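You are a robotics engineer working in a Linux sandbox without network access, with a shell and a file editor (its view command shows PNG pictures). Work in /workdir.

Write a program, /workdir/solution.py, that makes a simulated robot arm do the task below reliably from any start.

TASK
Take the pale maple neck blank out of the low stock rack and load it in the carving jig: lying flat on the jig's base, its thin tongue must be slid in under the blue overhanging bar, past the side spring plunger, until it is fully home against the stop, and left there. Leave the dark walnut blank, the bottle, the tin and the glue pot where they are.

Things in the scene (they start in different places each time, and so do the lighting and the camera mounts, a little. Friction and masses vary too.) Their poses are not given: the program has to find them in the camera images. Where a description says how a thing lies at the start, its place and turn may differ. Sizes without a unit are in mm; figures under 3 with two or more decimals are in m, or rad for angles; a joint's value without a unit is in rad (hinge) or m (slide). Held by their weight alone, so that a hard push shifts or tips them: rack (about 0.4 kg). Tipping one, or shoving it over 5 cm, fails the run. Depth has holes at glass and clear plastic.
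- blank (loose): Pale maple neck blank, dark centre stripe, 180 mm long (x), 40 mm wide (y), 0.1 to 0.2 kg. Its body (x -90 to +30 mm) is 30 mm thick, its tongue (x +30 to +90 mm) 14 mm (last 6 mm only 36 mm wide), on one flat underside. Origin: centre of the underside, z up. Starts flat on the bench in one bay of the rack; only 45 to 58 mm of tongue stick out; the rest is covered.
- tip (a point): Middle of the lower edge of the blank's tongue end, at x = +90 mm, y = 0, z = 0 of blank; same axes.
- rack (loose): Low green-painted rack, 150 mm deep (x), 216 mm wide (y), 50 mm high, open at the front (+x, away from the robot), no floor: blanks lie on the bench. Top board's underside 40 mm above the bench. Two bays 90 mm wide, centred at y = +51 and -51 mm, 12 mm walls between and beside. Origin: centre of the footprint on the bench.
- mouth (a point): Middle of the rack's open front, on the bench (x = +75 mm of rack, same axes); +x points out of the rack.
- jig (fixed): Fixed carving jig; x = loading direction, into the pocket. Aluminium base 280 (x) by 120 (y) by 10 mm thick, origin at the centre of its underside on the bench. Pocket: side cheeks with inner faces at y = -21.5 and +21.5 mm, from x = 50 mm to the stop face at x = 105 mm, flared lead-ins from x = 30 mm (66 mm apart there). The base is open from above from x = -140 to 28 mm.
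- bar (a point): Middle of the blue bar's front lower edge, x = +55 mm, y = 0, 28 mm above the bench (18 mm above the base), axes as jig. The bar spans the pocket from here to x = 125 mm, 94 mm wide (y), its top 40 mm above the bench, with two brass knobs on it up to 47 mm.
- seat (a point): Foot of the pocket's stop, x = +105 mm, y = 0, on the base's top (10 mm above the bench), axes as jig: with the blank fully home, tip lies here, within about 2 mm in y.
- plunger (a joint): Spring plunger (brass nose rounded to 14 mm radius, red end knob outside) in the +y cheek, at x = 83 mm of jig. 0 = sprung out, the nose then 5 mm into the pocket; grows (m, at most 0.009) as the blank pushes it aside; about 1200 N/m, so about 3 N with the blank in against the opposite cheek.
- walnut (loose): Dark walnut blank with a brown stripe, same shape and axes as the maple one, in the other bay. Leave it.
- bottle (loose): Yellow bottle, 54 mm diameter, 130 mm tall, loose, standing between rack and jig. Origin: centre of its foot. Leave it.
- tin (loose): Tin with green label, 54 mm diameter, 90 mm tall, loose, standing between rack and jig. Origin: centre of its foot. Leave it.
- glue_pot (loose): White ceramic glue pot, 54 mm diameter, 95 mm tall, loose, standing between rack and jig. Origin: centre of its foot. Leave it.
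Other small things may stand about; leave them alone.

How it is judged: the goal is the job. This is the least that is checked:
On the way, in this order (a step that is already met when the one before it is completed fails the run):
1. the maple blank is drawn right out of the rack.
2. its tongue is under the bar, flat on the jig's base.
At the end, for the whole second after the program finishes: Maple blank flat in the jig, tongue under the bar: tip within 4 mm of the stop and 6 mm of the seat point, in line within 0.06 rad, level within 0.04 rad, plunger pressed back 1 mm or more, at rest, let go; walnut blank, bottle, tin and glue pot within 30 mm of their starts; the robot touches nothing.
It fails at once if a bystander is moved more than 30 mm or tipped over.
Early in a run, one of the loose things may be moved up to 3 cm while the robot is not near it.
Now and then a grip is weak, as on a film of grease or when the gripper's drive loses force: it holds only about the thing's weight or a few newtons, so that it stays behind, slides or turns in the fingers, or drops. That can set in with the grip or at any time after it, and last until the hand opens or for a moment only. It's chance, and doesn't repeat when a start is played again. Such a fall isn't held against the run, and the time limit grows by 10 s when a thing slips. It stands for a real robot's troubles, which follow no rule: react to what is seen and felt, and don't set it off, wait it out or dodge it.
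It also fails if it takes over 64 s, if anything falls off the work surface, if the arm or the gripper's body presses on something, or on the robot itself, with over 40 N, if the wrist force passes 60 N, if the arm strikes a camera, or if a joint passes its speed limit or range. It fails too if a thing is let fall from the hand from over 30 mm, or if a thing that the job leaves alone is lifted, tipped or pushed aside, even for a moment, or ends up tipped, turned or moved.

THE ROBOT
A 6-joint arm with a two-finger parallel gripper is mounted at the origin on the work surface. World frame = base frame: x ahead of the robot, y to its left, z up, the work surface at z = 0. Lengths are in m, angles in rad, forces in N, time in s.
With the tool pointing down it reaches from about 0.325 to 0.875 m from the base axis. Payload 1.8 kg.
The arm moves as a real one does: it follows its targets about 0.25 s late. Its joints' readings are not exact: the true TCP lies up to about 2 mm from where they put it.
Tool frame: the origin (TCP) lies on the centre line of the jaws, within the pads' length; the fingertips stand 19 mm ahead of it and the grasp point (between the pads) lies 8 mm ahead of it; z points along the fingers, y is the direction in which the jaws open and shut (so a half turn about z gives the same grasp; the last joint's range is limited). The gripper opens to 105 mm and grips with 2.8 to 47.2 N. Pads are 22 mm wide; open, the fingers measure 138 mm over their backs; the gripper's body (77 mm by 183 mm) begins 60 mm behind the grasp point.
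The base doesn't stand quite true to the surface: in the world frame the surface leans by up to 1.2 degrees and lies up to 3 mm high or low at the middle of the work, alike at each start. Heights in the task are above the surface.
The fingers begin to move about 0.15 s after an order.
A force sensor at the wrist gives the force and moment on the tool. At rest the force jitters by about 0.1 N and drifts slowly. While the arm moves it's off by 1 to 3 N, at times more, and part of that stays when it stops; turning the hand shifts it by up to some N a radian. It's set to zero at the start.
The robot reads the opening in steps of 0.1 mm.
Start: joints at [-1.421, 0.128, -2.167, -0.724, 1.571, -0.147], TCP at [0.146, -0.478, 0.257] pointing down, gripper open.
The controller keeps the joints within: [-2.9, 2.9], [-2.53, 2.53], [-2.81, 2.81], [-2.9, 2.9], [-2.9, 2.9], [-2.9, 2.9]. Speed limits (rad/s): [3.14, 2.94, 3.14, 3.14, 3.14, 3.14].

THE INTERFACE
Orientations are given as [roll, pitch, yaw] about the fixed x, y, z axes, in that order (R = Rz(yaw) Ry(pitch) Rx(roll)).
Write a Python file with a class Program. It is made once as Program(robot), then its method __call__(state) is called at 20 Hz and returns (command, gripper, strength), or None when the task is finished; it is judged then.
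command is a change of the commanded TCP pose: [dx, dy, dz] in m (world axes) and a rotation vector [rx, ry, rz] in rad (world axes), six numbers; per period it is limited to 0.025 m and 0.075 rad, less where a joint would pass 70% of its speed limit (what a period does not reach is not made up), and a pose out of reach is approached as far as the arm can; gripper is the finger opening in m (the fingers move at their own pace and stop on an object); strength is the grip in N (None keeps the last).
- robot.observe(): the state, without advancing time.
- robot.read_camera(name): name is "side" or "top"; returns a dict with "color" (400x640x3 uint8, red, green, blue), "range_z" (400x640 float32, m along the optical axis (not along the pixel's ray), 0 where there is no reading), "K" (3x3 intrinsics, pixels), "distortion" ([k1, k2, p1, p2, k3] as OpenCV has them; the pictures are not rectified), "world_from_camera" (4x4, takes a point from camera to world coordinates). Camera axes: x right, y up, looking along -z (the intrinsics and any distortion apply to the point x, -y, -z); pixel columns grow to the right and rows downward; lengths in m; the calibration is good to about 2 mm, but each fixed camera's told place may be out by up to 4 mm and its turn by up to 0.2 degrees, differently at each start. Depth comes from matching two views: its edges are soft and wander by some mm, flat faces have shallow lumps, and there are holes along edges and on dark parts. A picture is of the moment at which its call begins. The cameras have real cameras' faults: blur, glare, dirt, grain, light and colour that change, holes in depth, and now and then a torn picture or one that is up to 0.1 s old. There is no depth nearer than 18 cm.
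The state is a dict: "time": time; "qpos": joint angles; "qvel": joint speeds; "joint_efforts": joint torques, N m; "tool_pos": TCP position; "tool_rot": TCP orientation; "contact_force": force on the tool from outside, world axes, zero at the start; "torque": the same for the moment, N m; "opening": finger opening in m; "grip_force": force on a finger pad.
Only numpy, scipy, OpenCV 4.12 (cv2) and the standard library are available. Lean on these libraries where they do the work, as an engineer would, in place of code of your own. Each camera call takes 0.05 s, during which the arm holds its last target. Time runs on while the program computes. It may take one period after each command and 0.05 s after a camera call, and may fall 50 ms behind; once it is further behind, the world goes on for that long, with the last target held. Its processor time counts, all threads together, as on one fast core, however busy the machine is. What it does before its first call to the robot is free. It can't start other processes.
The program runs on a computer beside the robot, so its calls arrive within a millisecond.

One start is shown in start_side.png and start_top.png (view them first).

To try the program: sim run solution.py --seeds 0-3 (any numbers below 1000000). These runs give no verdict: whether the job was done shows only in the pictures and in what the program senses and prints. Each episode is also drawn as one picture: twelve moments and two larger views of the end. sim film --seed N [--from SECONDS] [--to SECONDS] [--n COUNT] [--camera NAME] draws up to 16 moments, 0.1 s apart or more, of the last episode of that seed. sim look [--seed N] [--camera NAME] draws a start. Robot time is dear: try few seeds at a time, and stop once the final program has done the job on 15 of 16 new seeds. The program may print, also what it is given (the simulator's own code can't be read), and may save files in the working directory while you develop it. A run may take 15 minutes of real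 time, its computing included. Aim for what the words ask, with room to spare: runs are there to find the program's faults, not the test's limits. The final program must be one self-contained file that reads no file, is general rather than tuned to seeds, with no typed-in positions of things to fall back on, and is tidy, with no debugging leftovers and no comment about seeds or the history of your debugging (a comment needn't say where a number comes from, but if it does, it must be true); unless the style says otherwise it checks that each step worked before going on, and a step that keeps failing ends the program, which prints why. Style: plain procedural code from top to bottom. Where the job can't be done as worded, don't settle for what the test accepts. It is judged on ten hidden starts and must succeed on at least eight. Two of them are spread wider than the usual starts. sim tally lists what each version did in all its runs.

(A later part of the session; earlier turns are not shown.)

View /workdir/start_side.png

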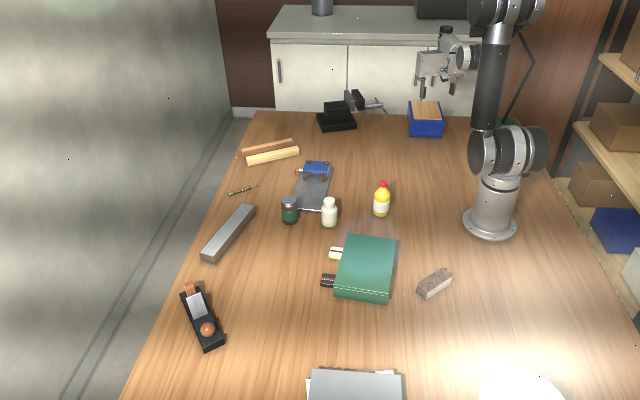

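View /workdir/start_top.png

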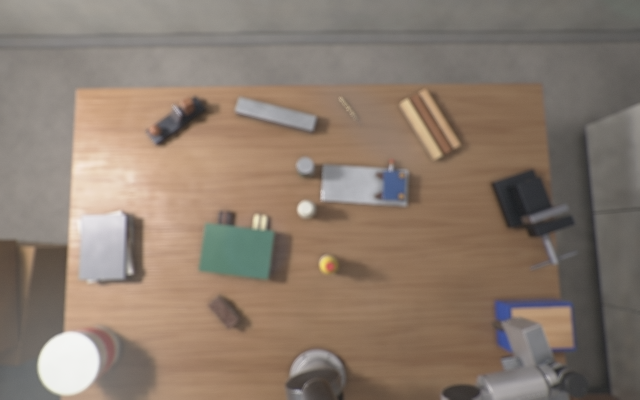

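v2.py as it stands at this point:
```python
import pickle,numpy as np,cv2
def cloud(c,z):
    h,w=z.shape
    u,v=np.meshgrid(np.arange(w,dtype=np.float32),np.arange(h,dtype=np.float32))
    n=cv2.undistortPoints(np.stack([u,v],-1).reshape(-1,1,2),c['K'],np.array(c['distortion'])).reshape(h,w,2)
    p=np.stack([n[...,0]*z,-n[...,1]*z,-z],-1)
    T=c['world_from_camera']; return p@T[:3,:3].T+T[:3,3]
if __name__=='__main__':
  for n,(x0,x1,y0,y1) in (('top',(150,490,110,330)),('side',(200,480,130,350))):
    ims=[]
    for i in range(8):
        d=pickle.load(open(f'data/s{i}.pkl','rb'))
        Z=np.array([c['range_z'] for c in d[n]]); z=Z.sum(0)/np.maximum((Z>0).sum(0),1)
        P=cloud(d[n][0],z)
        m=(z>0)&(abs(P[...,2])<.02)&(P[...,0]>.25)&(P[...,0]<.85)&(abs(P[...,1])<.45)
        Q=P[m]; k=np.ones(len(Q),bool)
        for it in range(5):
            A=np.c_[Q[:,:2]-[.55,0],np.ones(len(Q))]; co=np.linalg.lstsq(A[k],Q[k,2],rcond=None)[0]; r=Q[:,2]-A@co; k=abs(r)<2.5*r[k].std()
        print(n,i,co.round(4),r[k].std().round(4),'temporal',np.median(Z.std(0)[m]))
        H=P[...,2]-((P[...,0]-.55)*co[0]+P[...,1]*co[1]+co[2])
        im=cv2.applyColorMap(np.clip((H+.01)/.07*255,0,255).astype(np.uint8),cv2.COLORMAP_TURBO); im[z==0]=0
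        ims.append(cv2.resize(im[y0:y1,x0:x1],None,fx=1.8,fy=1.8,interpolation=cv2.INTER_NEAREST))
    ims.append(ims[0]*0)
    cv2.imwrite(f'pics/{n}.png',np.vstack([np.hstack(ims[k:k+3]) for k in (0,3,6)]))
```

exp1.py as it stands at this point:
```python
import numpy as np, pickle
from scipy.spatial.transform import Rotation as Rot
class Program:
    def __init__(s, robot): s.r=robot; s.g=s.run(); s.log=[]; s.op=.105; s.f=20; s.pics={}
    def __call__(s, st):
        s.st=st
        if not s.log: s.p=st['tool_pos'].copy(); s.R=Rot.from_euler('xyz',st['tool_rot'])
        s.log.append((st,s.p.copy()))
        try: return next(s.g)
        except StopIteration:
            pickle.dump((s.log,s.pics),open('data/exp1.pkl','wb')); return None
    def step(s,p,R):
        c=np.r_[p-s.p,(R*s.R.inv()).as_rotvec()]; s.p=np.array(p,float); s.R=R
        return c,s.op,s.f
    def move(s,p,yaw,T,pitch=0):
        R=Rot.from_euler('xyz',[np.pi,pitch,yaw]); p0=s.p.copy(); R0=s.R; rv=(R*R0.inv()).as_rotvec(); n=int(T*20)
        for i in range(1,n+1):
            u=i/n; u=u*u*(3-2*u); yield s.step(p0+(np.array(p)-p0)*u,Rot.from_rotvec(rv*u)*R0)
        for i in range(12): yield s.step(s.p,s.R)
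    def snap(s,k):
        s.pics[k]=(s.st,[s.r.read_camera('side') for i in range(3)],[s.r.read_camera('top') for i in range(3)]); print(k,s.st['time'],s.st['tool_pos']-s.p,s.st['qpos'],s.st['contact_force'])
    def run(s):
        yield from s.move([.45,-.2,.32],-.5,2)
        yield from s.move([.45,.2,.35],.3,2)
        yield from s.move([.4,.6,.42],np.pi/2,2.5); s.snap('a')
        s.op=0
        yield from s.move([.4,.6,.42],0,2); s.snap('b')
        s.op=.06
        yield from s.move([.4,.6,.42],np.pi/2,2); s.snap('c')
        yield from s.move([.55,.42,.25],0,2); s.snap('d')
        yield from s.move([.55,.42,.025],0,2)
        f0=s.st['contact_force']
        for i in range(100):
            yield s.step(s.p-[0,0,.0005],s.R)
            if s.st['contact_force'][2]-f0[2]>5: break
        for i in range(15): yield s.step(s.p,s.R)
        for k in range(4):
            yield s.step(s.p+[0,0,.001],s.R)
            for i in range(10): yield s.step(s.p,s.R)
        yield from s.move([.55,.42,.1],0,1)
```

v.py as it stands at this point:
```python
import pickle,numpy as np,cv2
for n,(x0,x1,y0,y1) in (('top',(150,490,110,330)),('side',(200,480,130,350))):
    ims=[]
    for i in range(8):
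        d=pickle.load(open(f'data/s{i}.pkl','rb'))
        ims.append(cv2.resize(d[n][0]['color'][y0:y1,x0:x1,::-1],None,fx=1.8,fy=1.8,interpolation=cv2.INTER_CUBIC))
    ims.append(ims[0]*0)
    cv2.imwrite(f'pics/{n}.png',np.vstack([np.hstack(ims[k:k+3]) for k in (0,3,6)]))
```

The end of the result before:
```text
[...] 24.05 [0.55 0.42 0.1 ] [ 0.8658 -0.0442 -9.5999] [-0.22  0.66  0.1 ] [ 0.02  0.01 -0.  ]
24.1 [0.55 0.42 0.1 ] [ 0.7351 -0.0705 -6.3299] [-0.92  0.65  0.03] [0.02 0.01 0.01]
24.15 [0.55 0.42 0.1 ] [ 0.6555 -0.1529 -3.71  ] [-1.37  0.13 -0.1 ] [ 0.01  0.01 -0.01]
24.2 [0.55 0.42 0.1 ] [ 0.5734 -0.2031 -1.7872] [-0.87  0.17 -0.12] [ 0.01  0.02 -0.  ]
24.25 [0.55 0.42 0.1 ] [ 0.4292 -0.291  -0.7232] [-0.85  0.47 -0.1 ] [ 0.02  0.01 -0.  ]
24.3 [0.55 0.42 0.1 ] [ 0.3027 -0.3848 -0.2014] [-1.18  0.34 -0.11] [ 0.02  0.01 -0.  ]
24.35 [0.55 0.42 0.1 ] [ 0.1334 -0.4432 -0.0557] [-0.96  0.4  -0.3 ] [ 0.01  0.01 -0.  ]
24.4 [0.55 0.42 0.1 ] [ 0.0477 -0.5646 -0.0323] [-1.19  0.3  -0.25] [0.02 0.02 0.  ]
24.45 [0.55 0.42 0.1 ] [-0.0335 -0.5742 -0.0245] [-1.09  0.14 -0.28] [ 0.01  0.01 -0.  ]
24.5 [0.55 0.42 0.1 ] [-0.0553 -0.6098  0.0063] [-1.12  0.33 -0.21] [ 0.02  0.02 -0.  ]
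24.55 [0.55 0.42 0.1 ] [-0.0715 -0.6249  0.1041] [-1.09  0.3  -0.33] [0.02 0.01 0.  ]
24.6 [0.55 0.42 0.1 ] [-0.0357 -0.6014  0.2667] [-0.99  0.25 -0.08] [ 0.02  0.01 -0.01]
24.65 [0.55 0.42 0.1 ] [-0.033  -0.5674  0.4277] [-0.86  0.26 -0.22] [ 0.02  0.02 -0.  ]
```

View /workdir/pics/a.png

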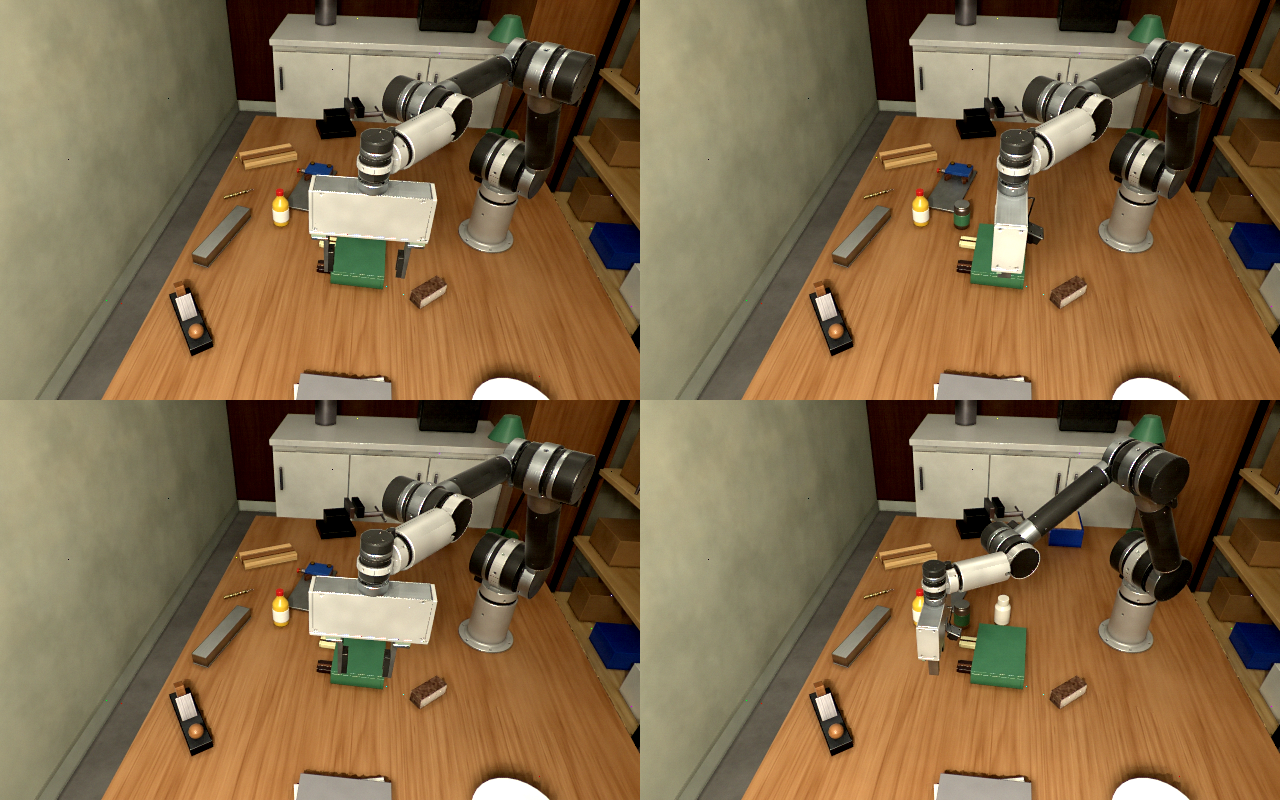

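```bash
cd /workdir; cat > v4.py <<'E'
import pickle,numpy as np,cv2
from v2 import cloud
from scipy.spatial.transform import Rotation as Rot
log,pics=pickle.load(open('data/exp1.pkl','rb'))
rows=[];crops=[]
for k in 'abcd':
    st,side,top=pics[k]; R=Rot.from_euler('xyz',st['tool_rot']).as_matrix()
    Z=np.array([c['range_z'] for c in side]); z=np.median(Z,0); P=cloud(side[0],z)[z>0]; C=side[0]['color'][z>0][:,::-1]
    Q=(P-st['tool_pos'])@R*1000; m=(abs(Q[:,0])<130)&(abs(Q[:,1])<130)&(Q[:,2]<40)&(Q[:,2]>-260); Q=Q[m];C=C[m]
    col=[]
    for a in (0,1):
        im=np.full((600,460,3),(90,40,40),np.uint8)
        for g in range(-260,200,20):
            cv2.line(im,(230+g*2,0),(230+g*2,600),(0,0,200) if g==0 else (120,80,80)); cv2.line(im,(0,520+g*2),(460,520+g*2),(0,0,200) if g==0 else (120,80,80))
        for q,c in zip(Q,C): cv2.circle(im,(int(230+q[a]*2),int(520+q[2]*2)),1,tuple(int(x) for x in c),-1)
        col.append(im)
    rows.append(np.vstack(col))
    crops.append(cv2.resize(side[0]['color'][130:300,280:450,::-1],None,fx=2.7,fy=2.7,interpolation=cv2.INTER_CUBIC))
cv2.imwrite('pics/a.png',np.hstack(rows))
cv2.imwrite('pics/b.png',np.vstack([np.hstack(crops),np.hstack([cv2.resize(pics[k][2][0]['color'][...,::-1],(459,287)) for k in 'abcd'])]))
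E
python3 v4.py
```

View /workdir/pics/a.png

View /workdir/pics/b.png

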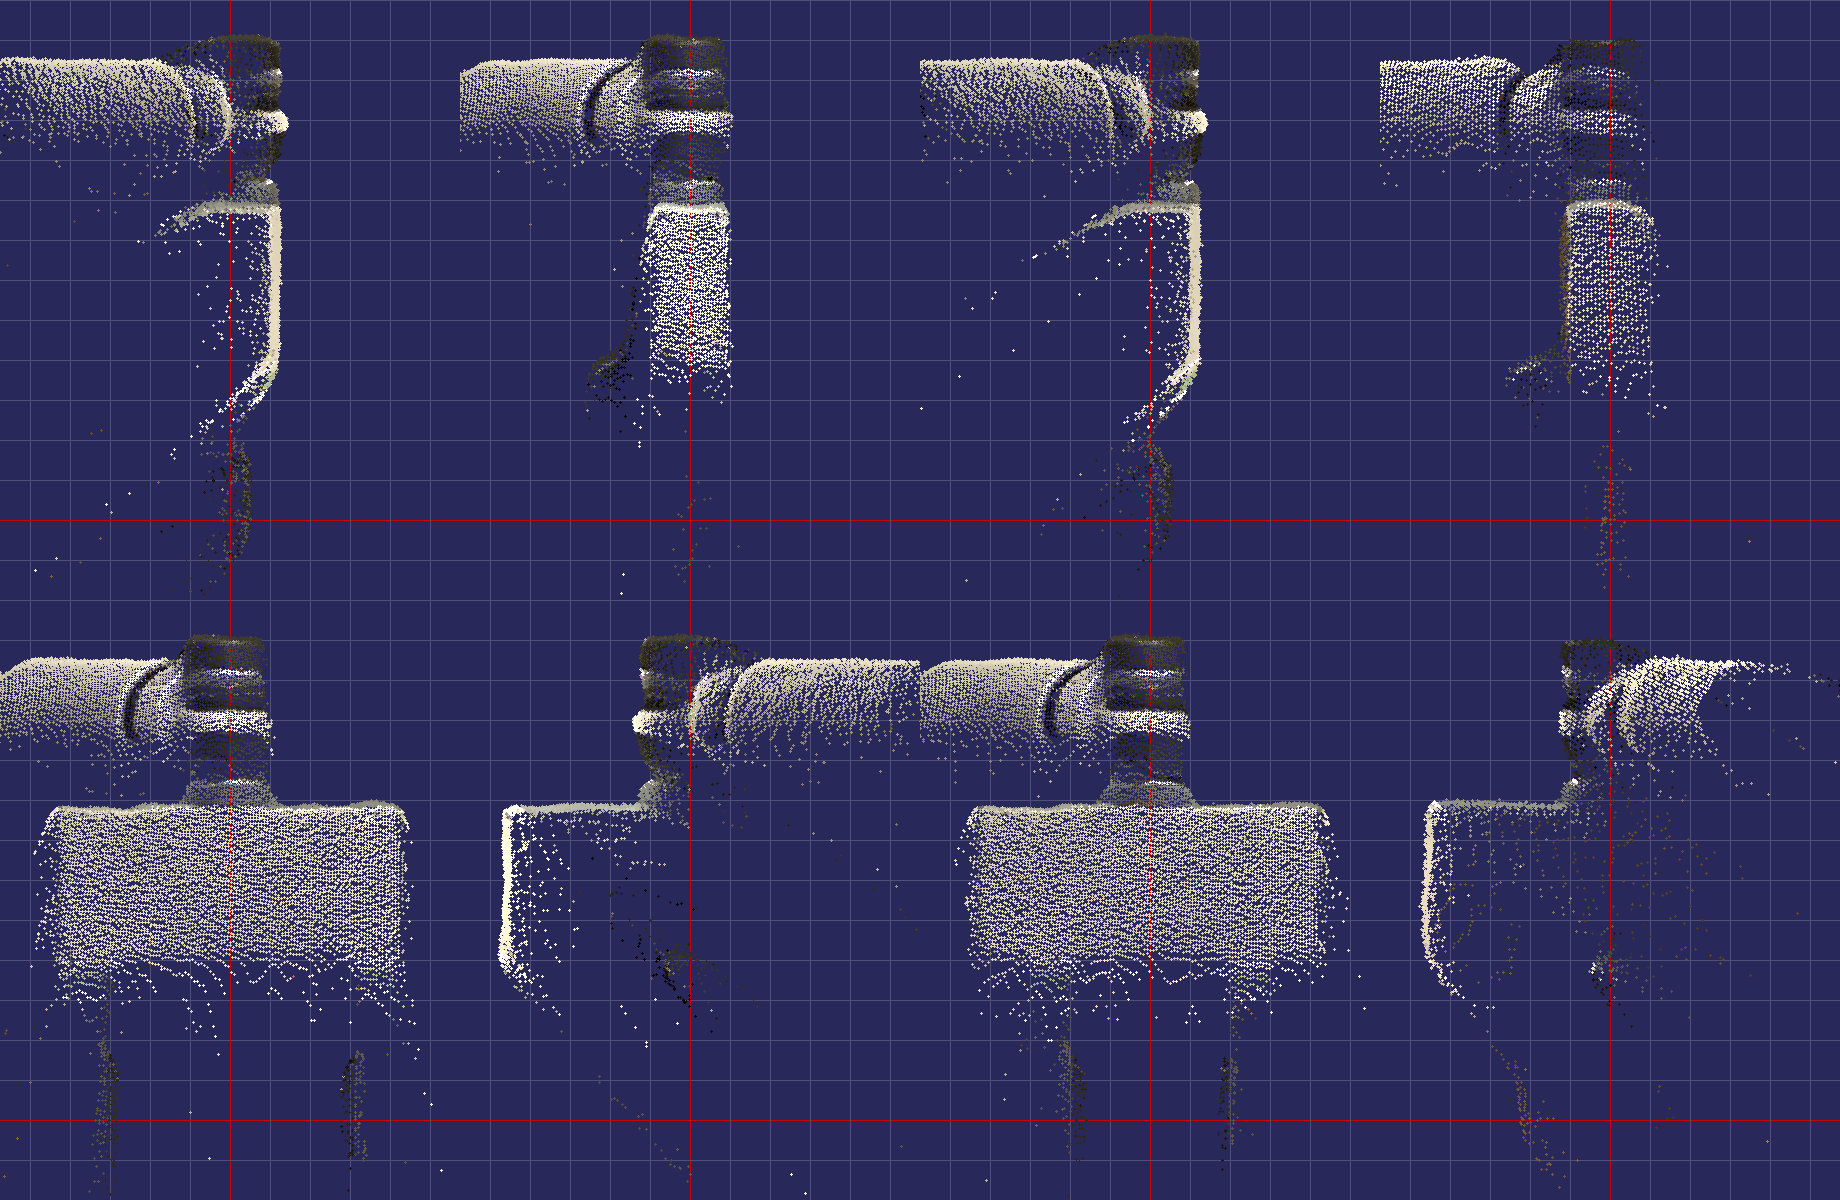

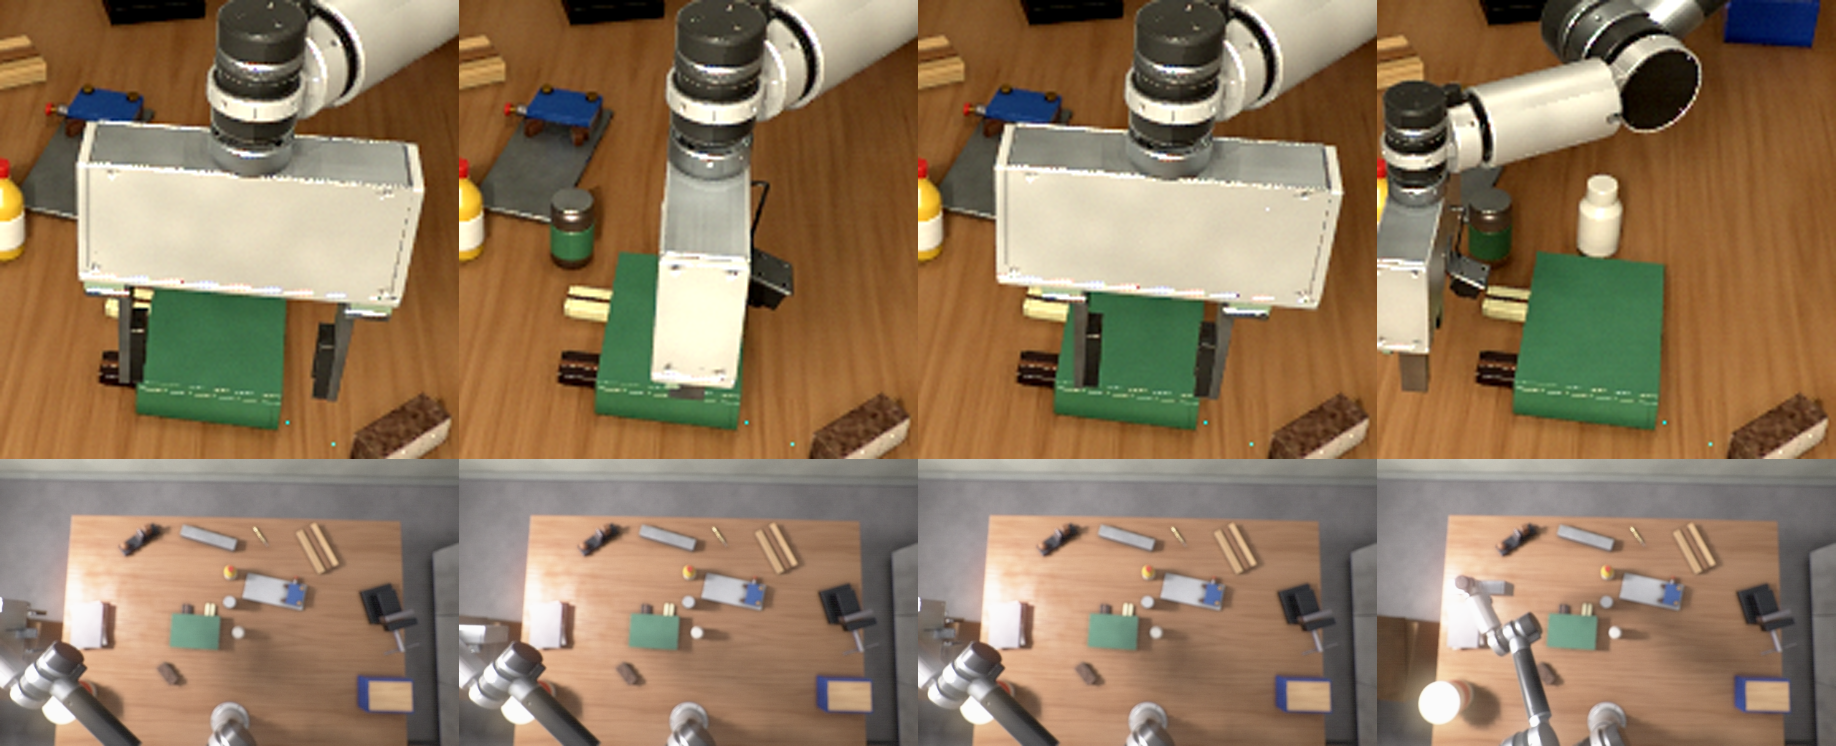

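```bash
cd /workdir; cat > cap2.py <<'E'
import numpy as np, pickle, time
from exp1 import Program as P0
E
python3 - <<'E'
s=open('/workdir/exp1.py').read()
s=s[:s.index('    def run(s):')].replace("pickle.dump((s.log,s.pics),open('data/exp1.pkl','wb'))","fn='data/cap_%08x.pkl'%(abs(hash(s.pics['top'][0]['world_from_camera'].tobytes()))%2**32); pickle.dump(s.pics,open(fn,'wb')); print(fn)")
s+='''    def run(s):
        s.pics['t0']=s.r.read_camera('top')
        yield from s.move([.35,0,.28],0,1.7)
        s.pics['top']=[s.r.read_camera('top') for i in range(4)]
        s.pics['side']=[s.r.read_camera('side') for i in range(1)]
        s.pics['later']=[]
        for k in range(4):
            for i in range(20): yield s.step(s.p,s.R)
            s.pics['later'].append((s.st['time'],s.r.read_camera('top')['color']))
'''
open('/workdir/cap2.py','w').write(s)
E
sim run cap2.py --seeds 8-23 > o.txt; head -8 o.txt; i=8; for f in $(grep -o 'data/cap_.*pkl' o.txt); do mv $f data/s$i.pkl; i=$((i+1)); done
cat > v5.py <<'E'
import pickle,numpy as np,cv2
ims=[]
for i in range(8,24):
    d=pickle.load(open(f'data/s{i}.pkl','rb'))
    seq=[d['t0']['color'],d['top'][0]['color']]+[c for t,c in d['later']]
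    g=[cv2.GaussianBlur(c[120:280,150:470].astype(np.float32),(0,0),1.5) for c in seq]; g=[x/x.mean((0,1)) for x in g]
    print(i,[(abs(a-b).max(2)>.25).sum() for a,b in zip(g,g[1:])],[t for t,c in d['later']])
    ims.append(cv2.resize(d['top'][0]['color'][90:330,150:490,::-1],None,fx=1.4,fy=1.4,interpolation=cv2.INTER_CUBIC))
cv2.imwrite('pics/top.png',np.vstack([np.hstack(ims[k:k+4]) for k in (0,4,8,12)]))
E
python3 v5.py
```

View /workdir/pics/top.png

```text
seed 8: ran (8.1 s)
  peaks (forces smoothed over 0.04 s; joint_speed as a share of its limit): {'wrist_N': 0.88, 'joint_speed': 0.4}
  printed:
    data/cap_682031b4.pkl
seed 9: ran (8.1 s)
  peaks (forces smoothed over 0.04 s; joint_speed as a share of its limit): {'wrist_N': 0.88, 'joint_speed': 0.4}
  printed:
    data/cap_82de74a3.pkl
8 [np.int64(988), np.int64(7), np.int64(0), np.int64(0), np.int64(0)] [3.6, 4.65, 5.7, 6.75]
9 [np.int64(1235), np.int64(0), np.int64(0), np.int64(0), np.int64(0)] [3.6, 4.65, 5.7, 6.75]
10 [np.int64(1437), np.int64(0), np.int64(0), np.int64(0), np.int64(0)] [3.6, 4.65, 5.7, 6.75]
11 [np.int64(562), np.int64(1070), np.int64(3889), np.int64(968), np.int64(4167)] [3.6, 4.65, 5.7, 6.75]
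12 [np.int64(1305), np.int64(0), np.int64(0), np.int64(0), np.int64(0)] [3.6, 4.65, 5.7, 6.75]
13 [np.int64(1194), np.int64(0), np.int64(0), np.int64(0), np.int64(0)] [3.6, 4.65, 5.7, 6.75]
14 [np.int64(1665), np.int64(1817), np.int64(8957), np.int64(7028), np.int64(8668)] [3.6, 4.65, 5.7, 6.75]
15 [np.int64(1755), np.int64(0), np.int64(0), np.int64(0), np.int64(0)] [3.6, 4.65, 5.7, 6.75]
16 [np.int64(1000), np.int64(0), np.int64(0), np.int64(0), np.int64(0)] [3.6, 4.65, 5.7, 6.75]
17 [np.int64(833), np.int64(0), np.int64(0), np.int64(0), np.int64(0)] [3.6, 4.65, 5.7, 6.75]
18 [np.int64(1905), np.int64(0), np.int64(0), np.int64(0), np.int64(0)] [3.6, 4.65, 5.7, 6.75]
19 [np.int64(732), np.int64(0), np.int64(0), np.int64(0), np.int64(0)] [3.6, 4.65, 5.7, 6.75]
20 [np.int64(791), np.int64(21881), np.int64(23756), np.int64(21187), np.int64(23612)] [3.6, 4.65, 5.7, 6.75]
21 [np.int64(627), np.int64(0), np.int64(0), np.int64(0), np.int64(0)] [3.6, 4.65, 5.7, 6.75]
22 [np.int64(2198), np.int64(6988), np.int64(12152), np.int64(9707), np.int64(13412)] [3.6, 4.65, 5.7, 6.75]
23 [np.int64(1289), np.int64(0), np.int64(0), np.int64(0), np.int64(0)] [3.6, 4.65, 5.7, 6.75]
```

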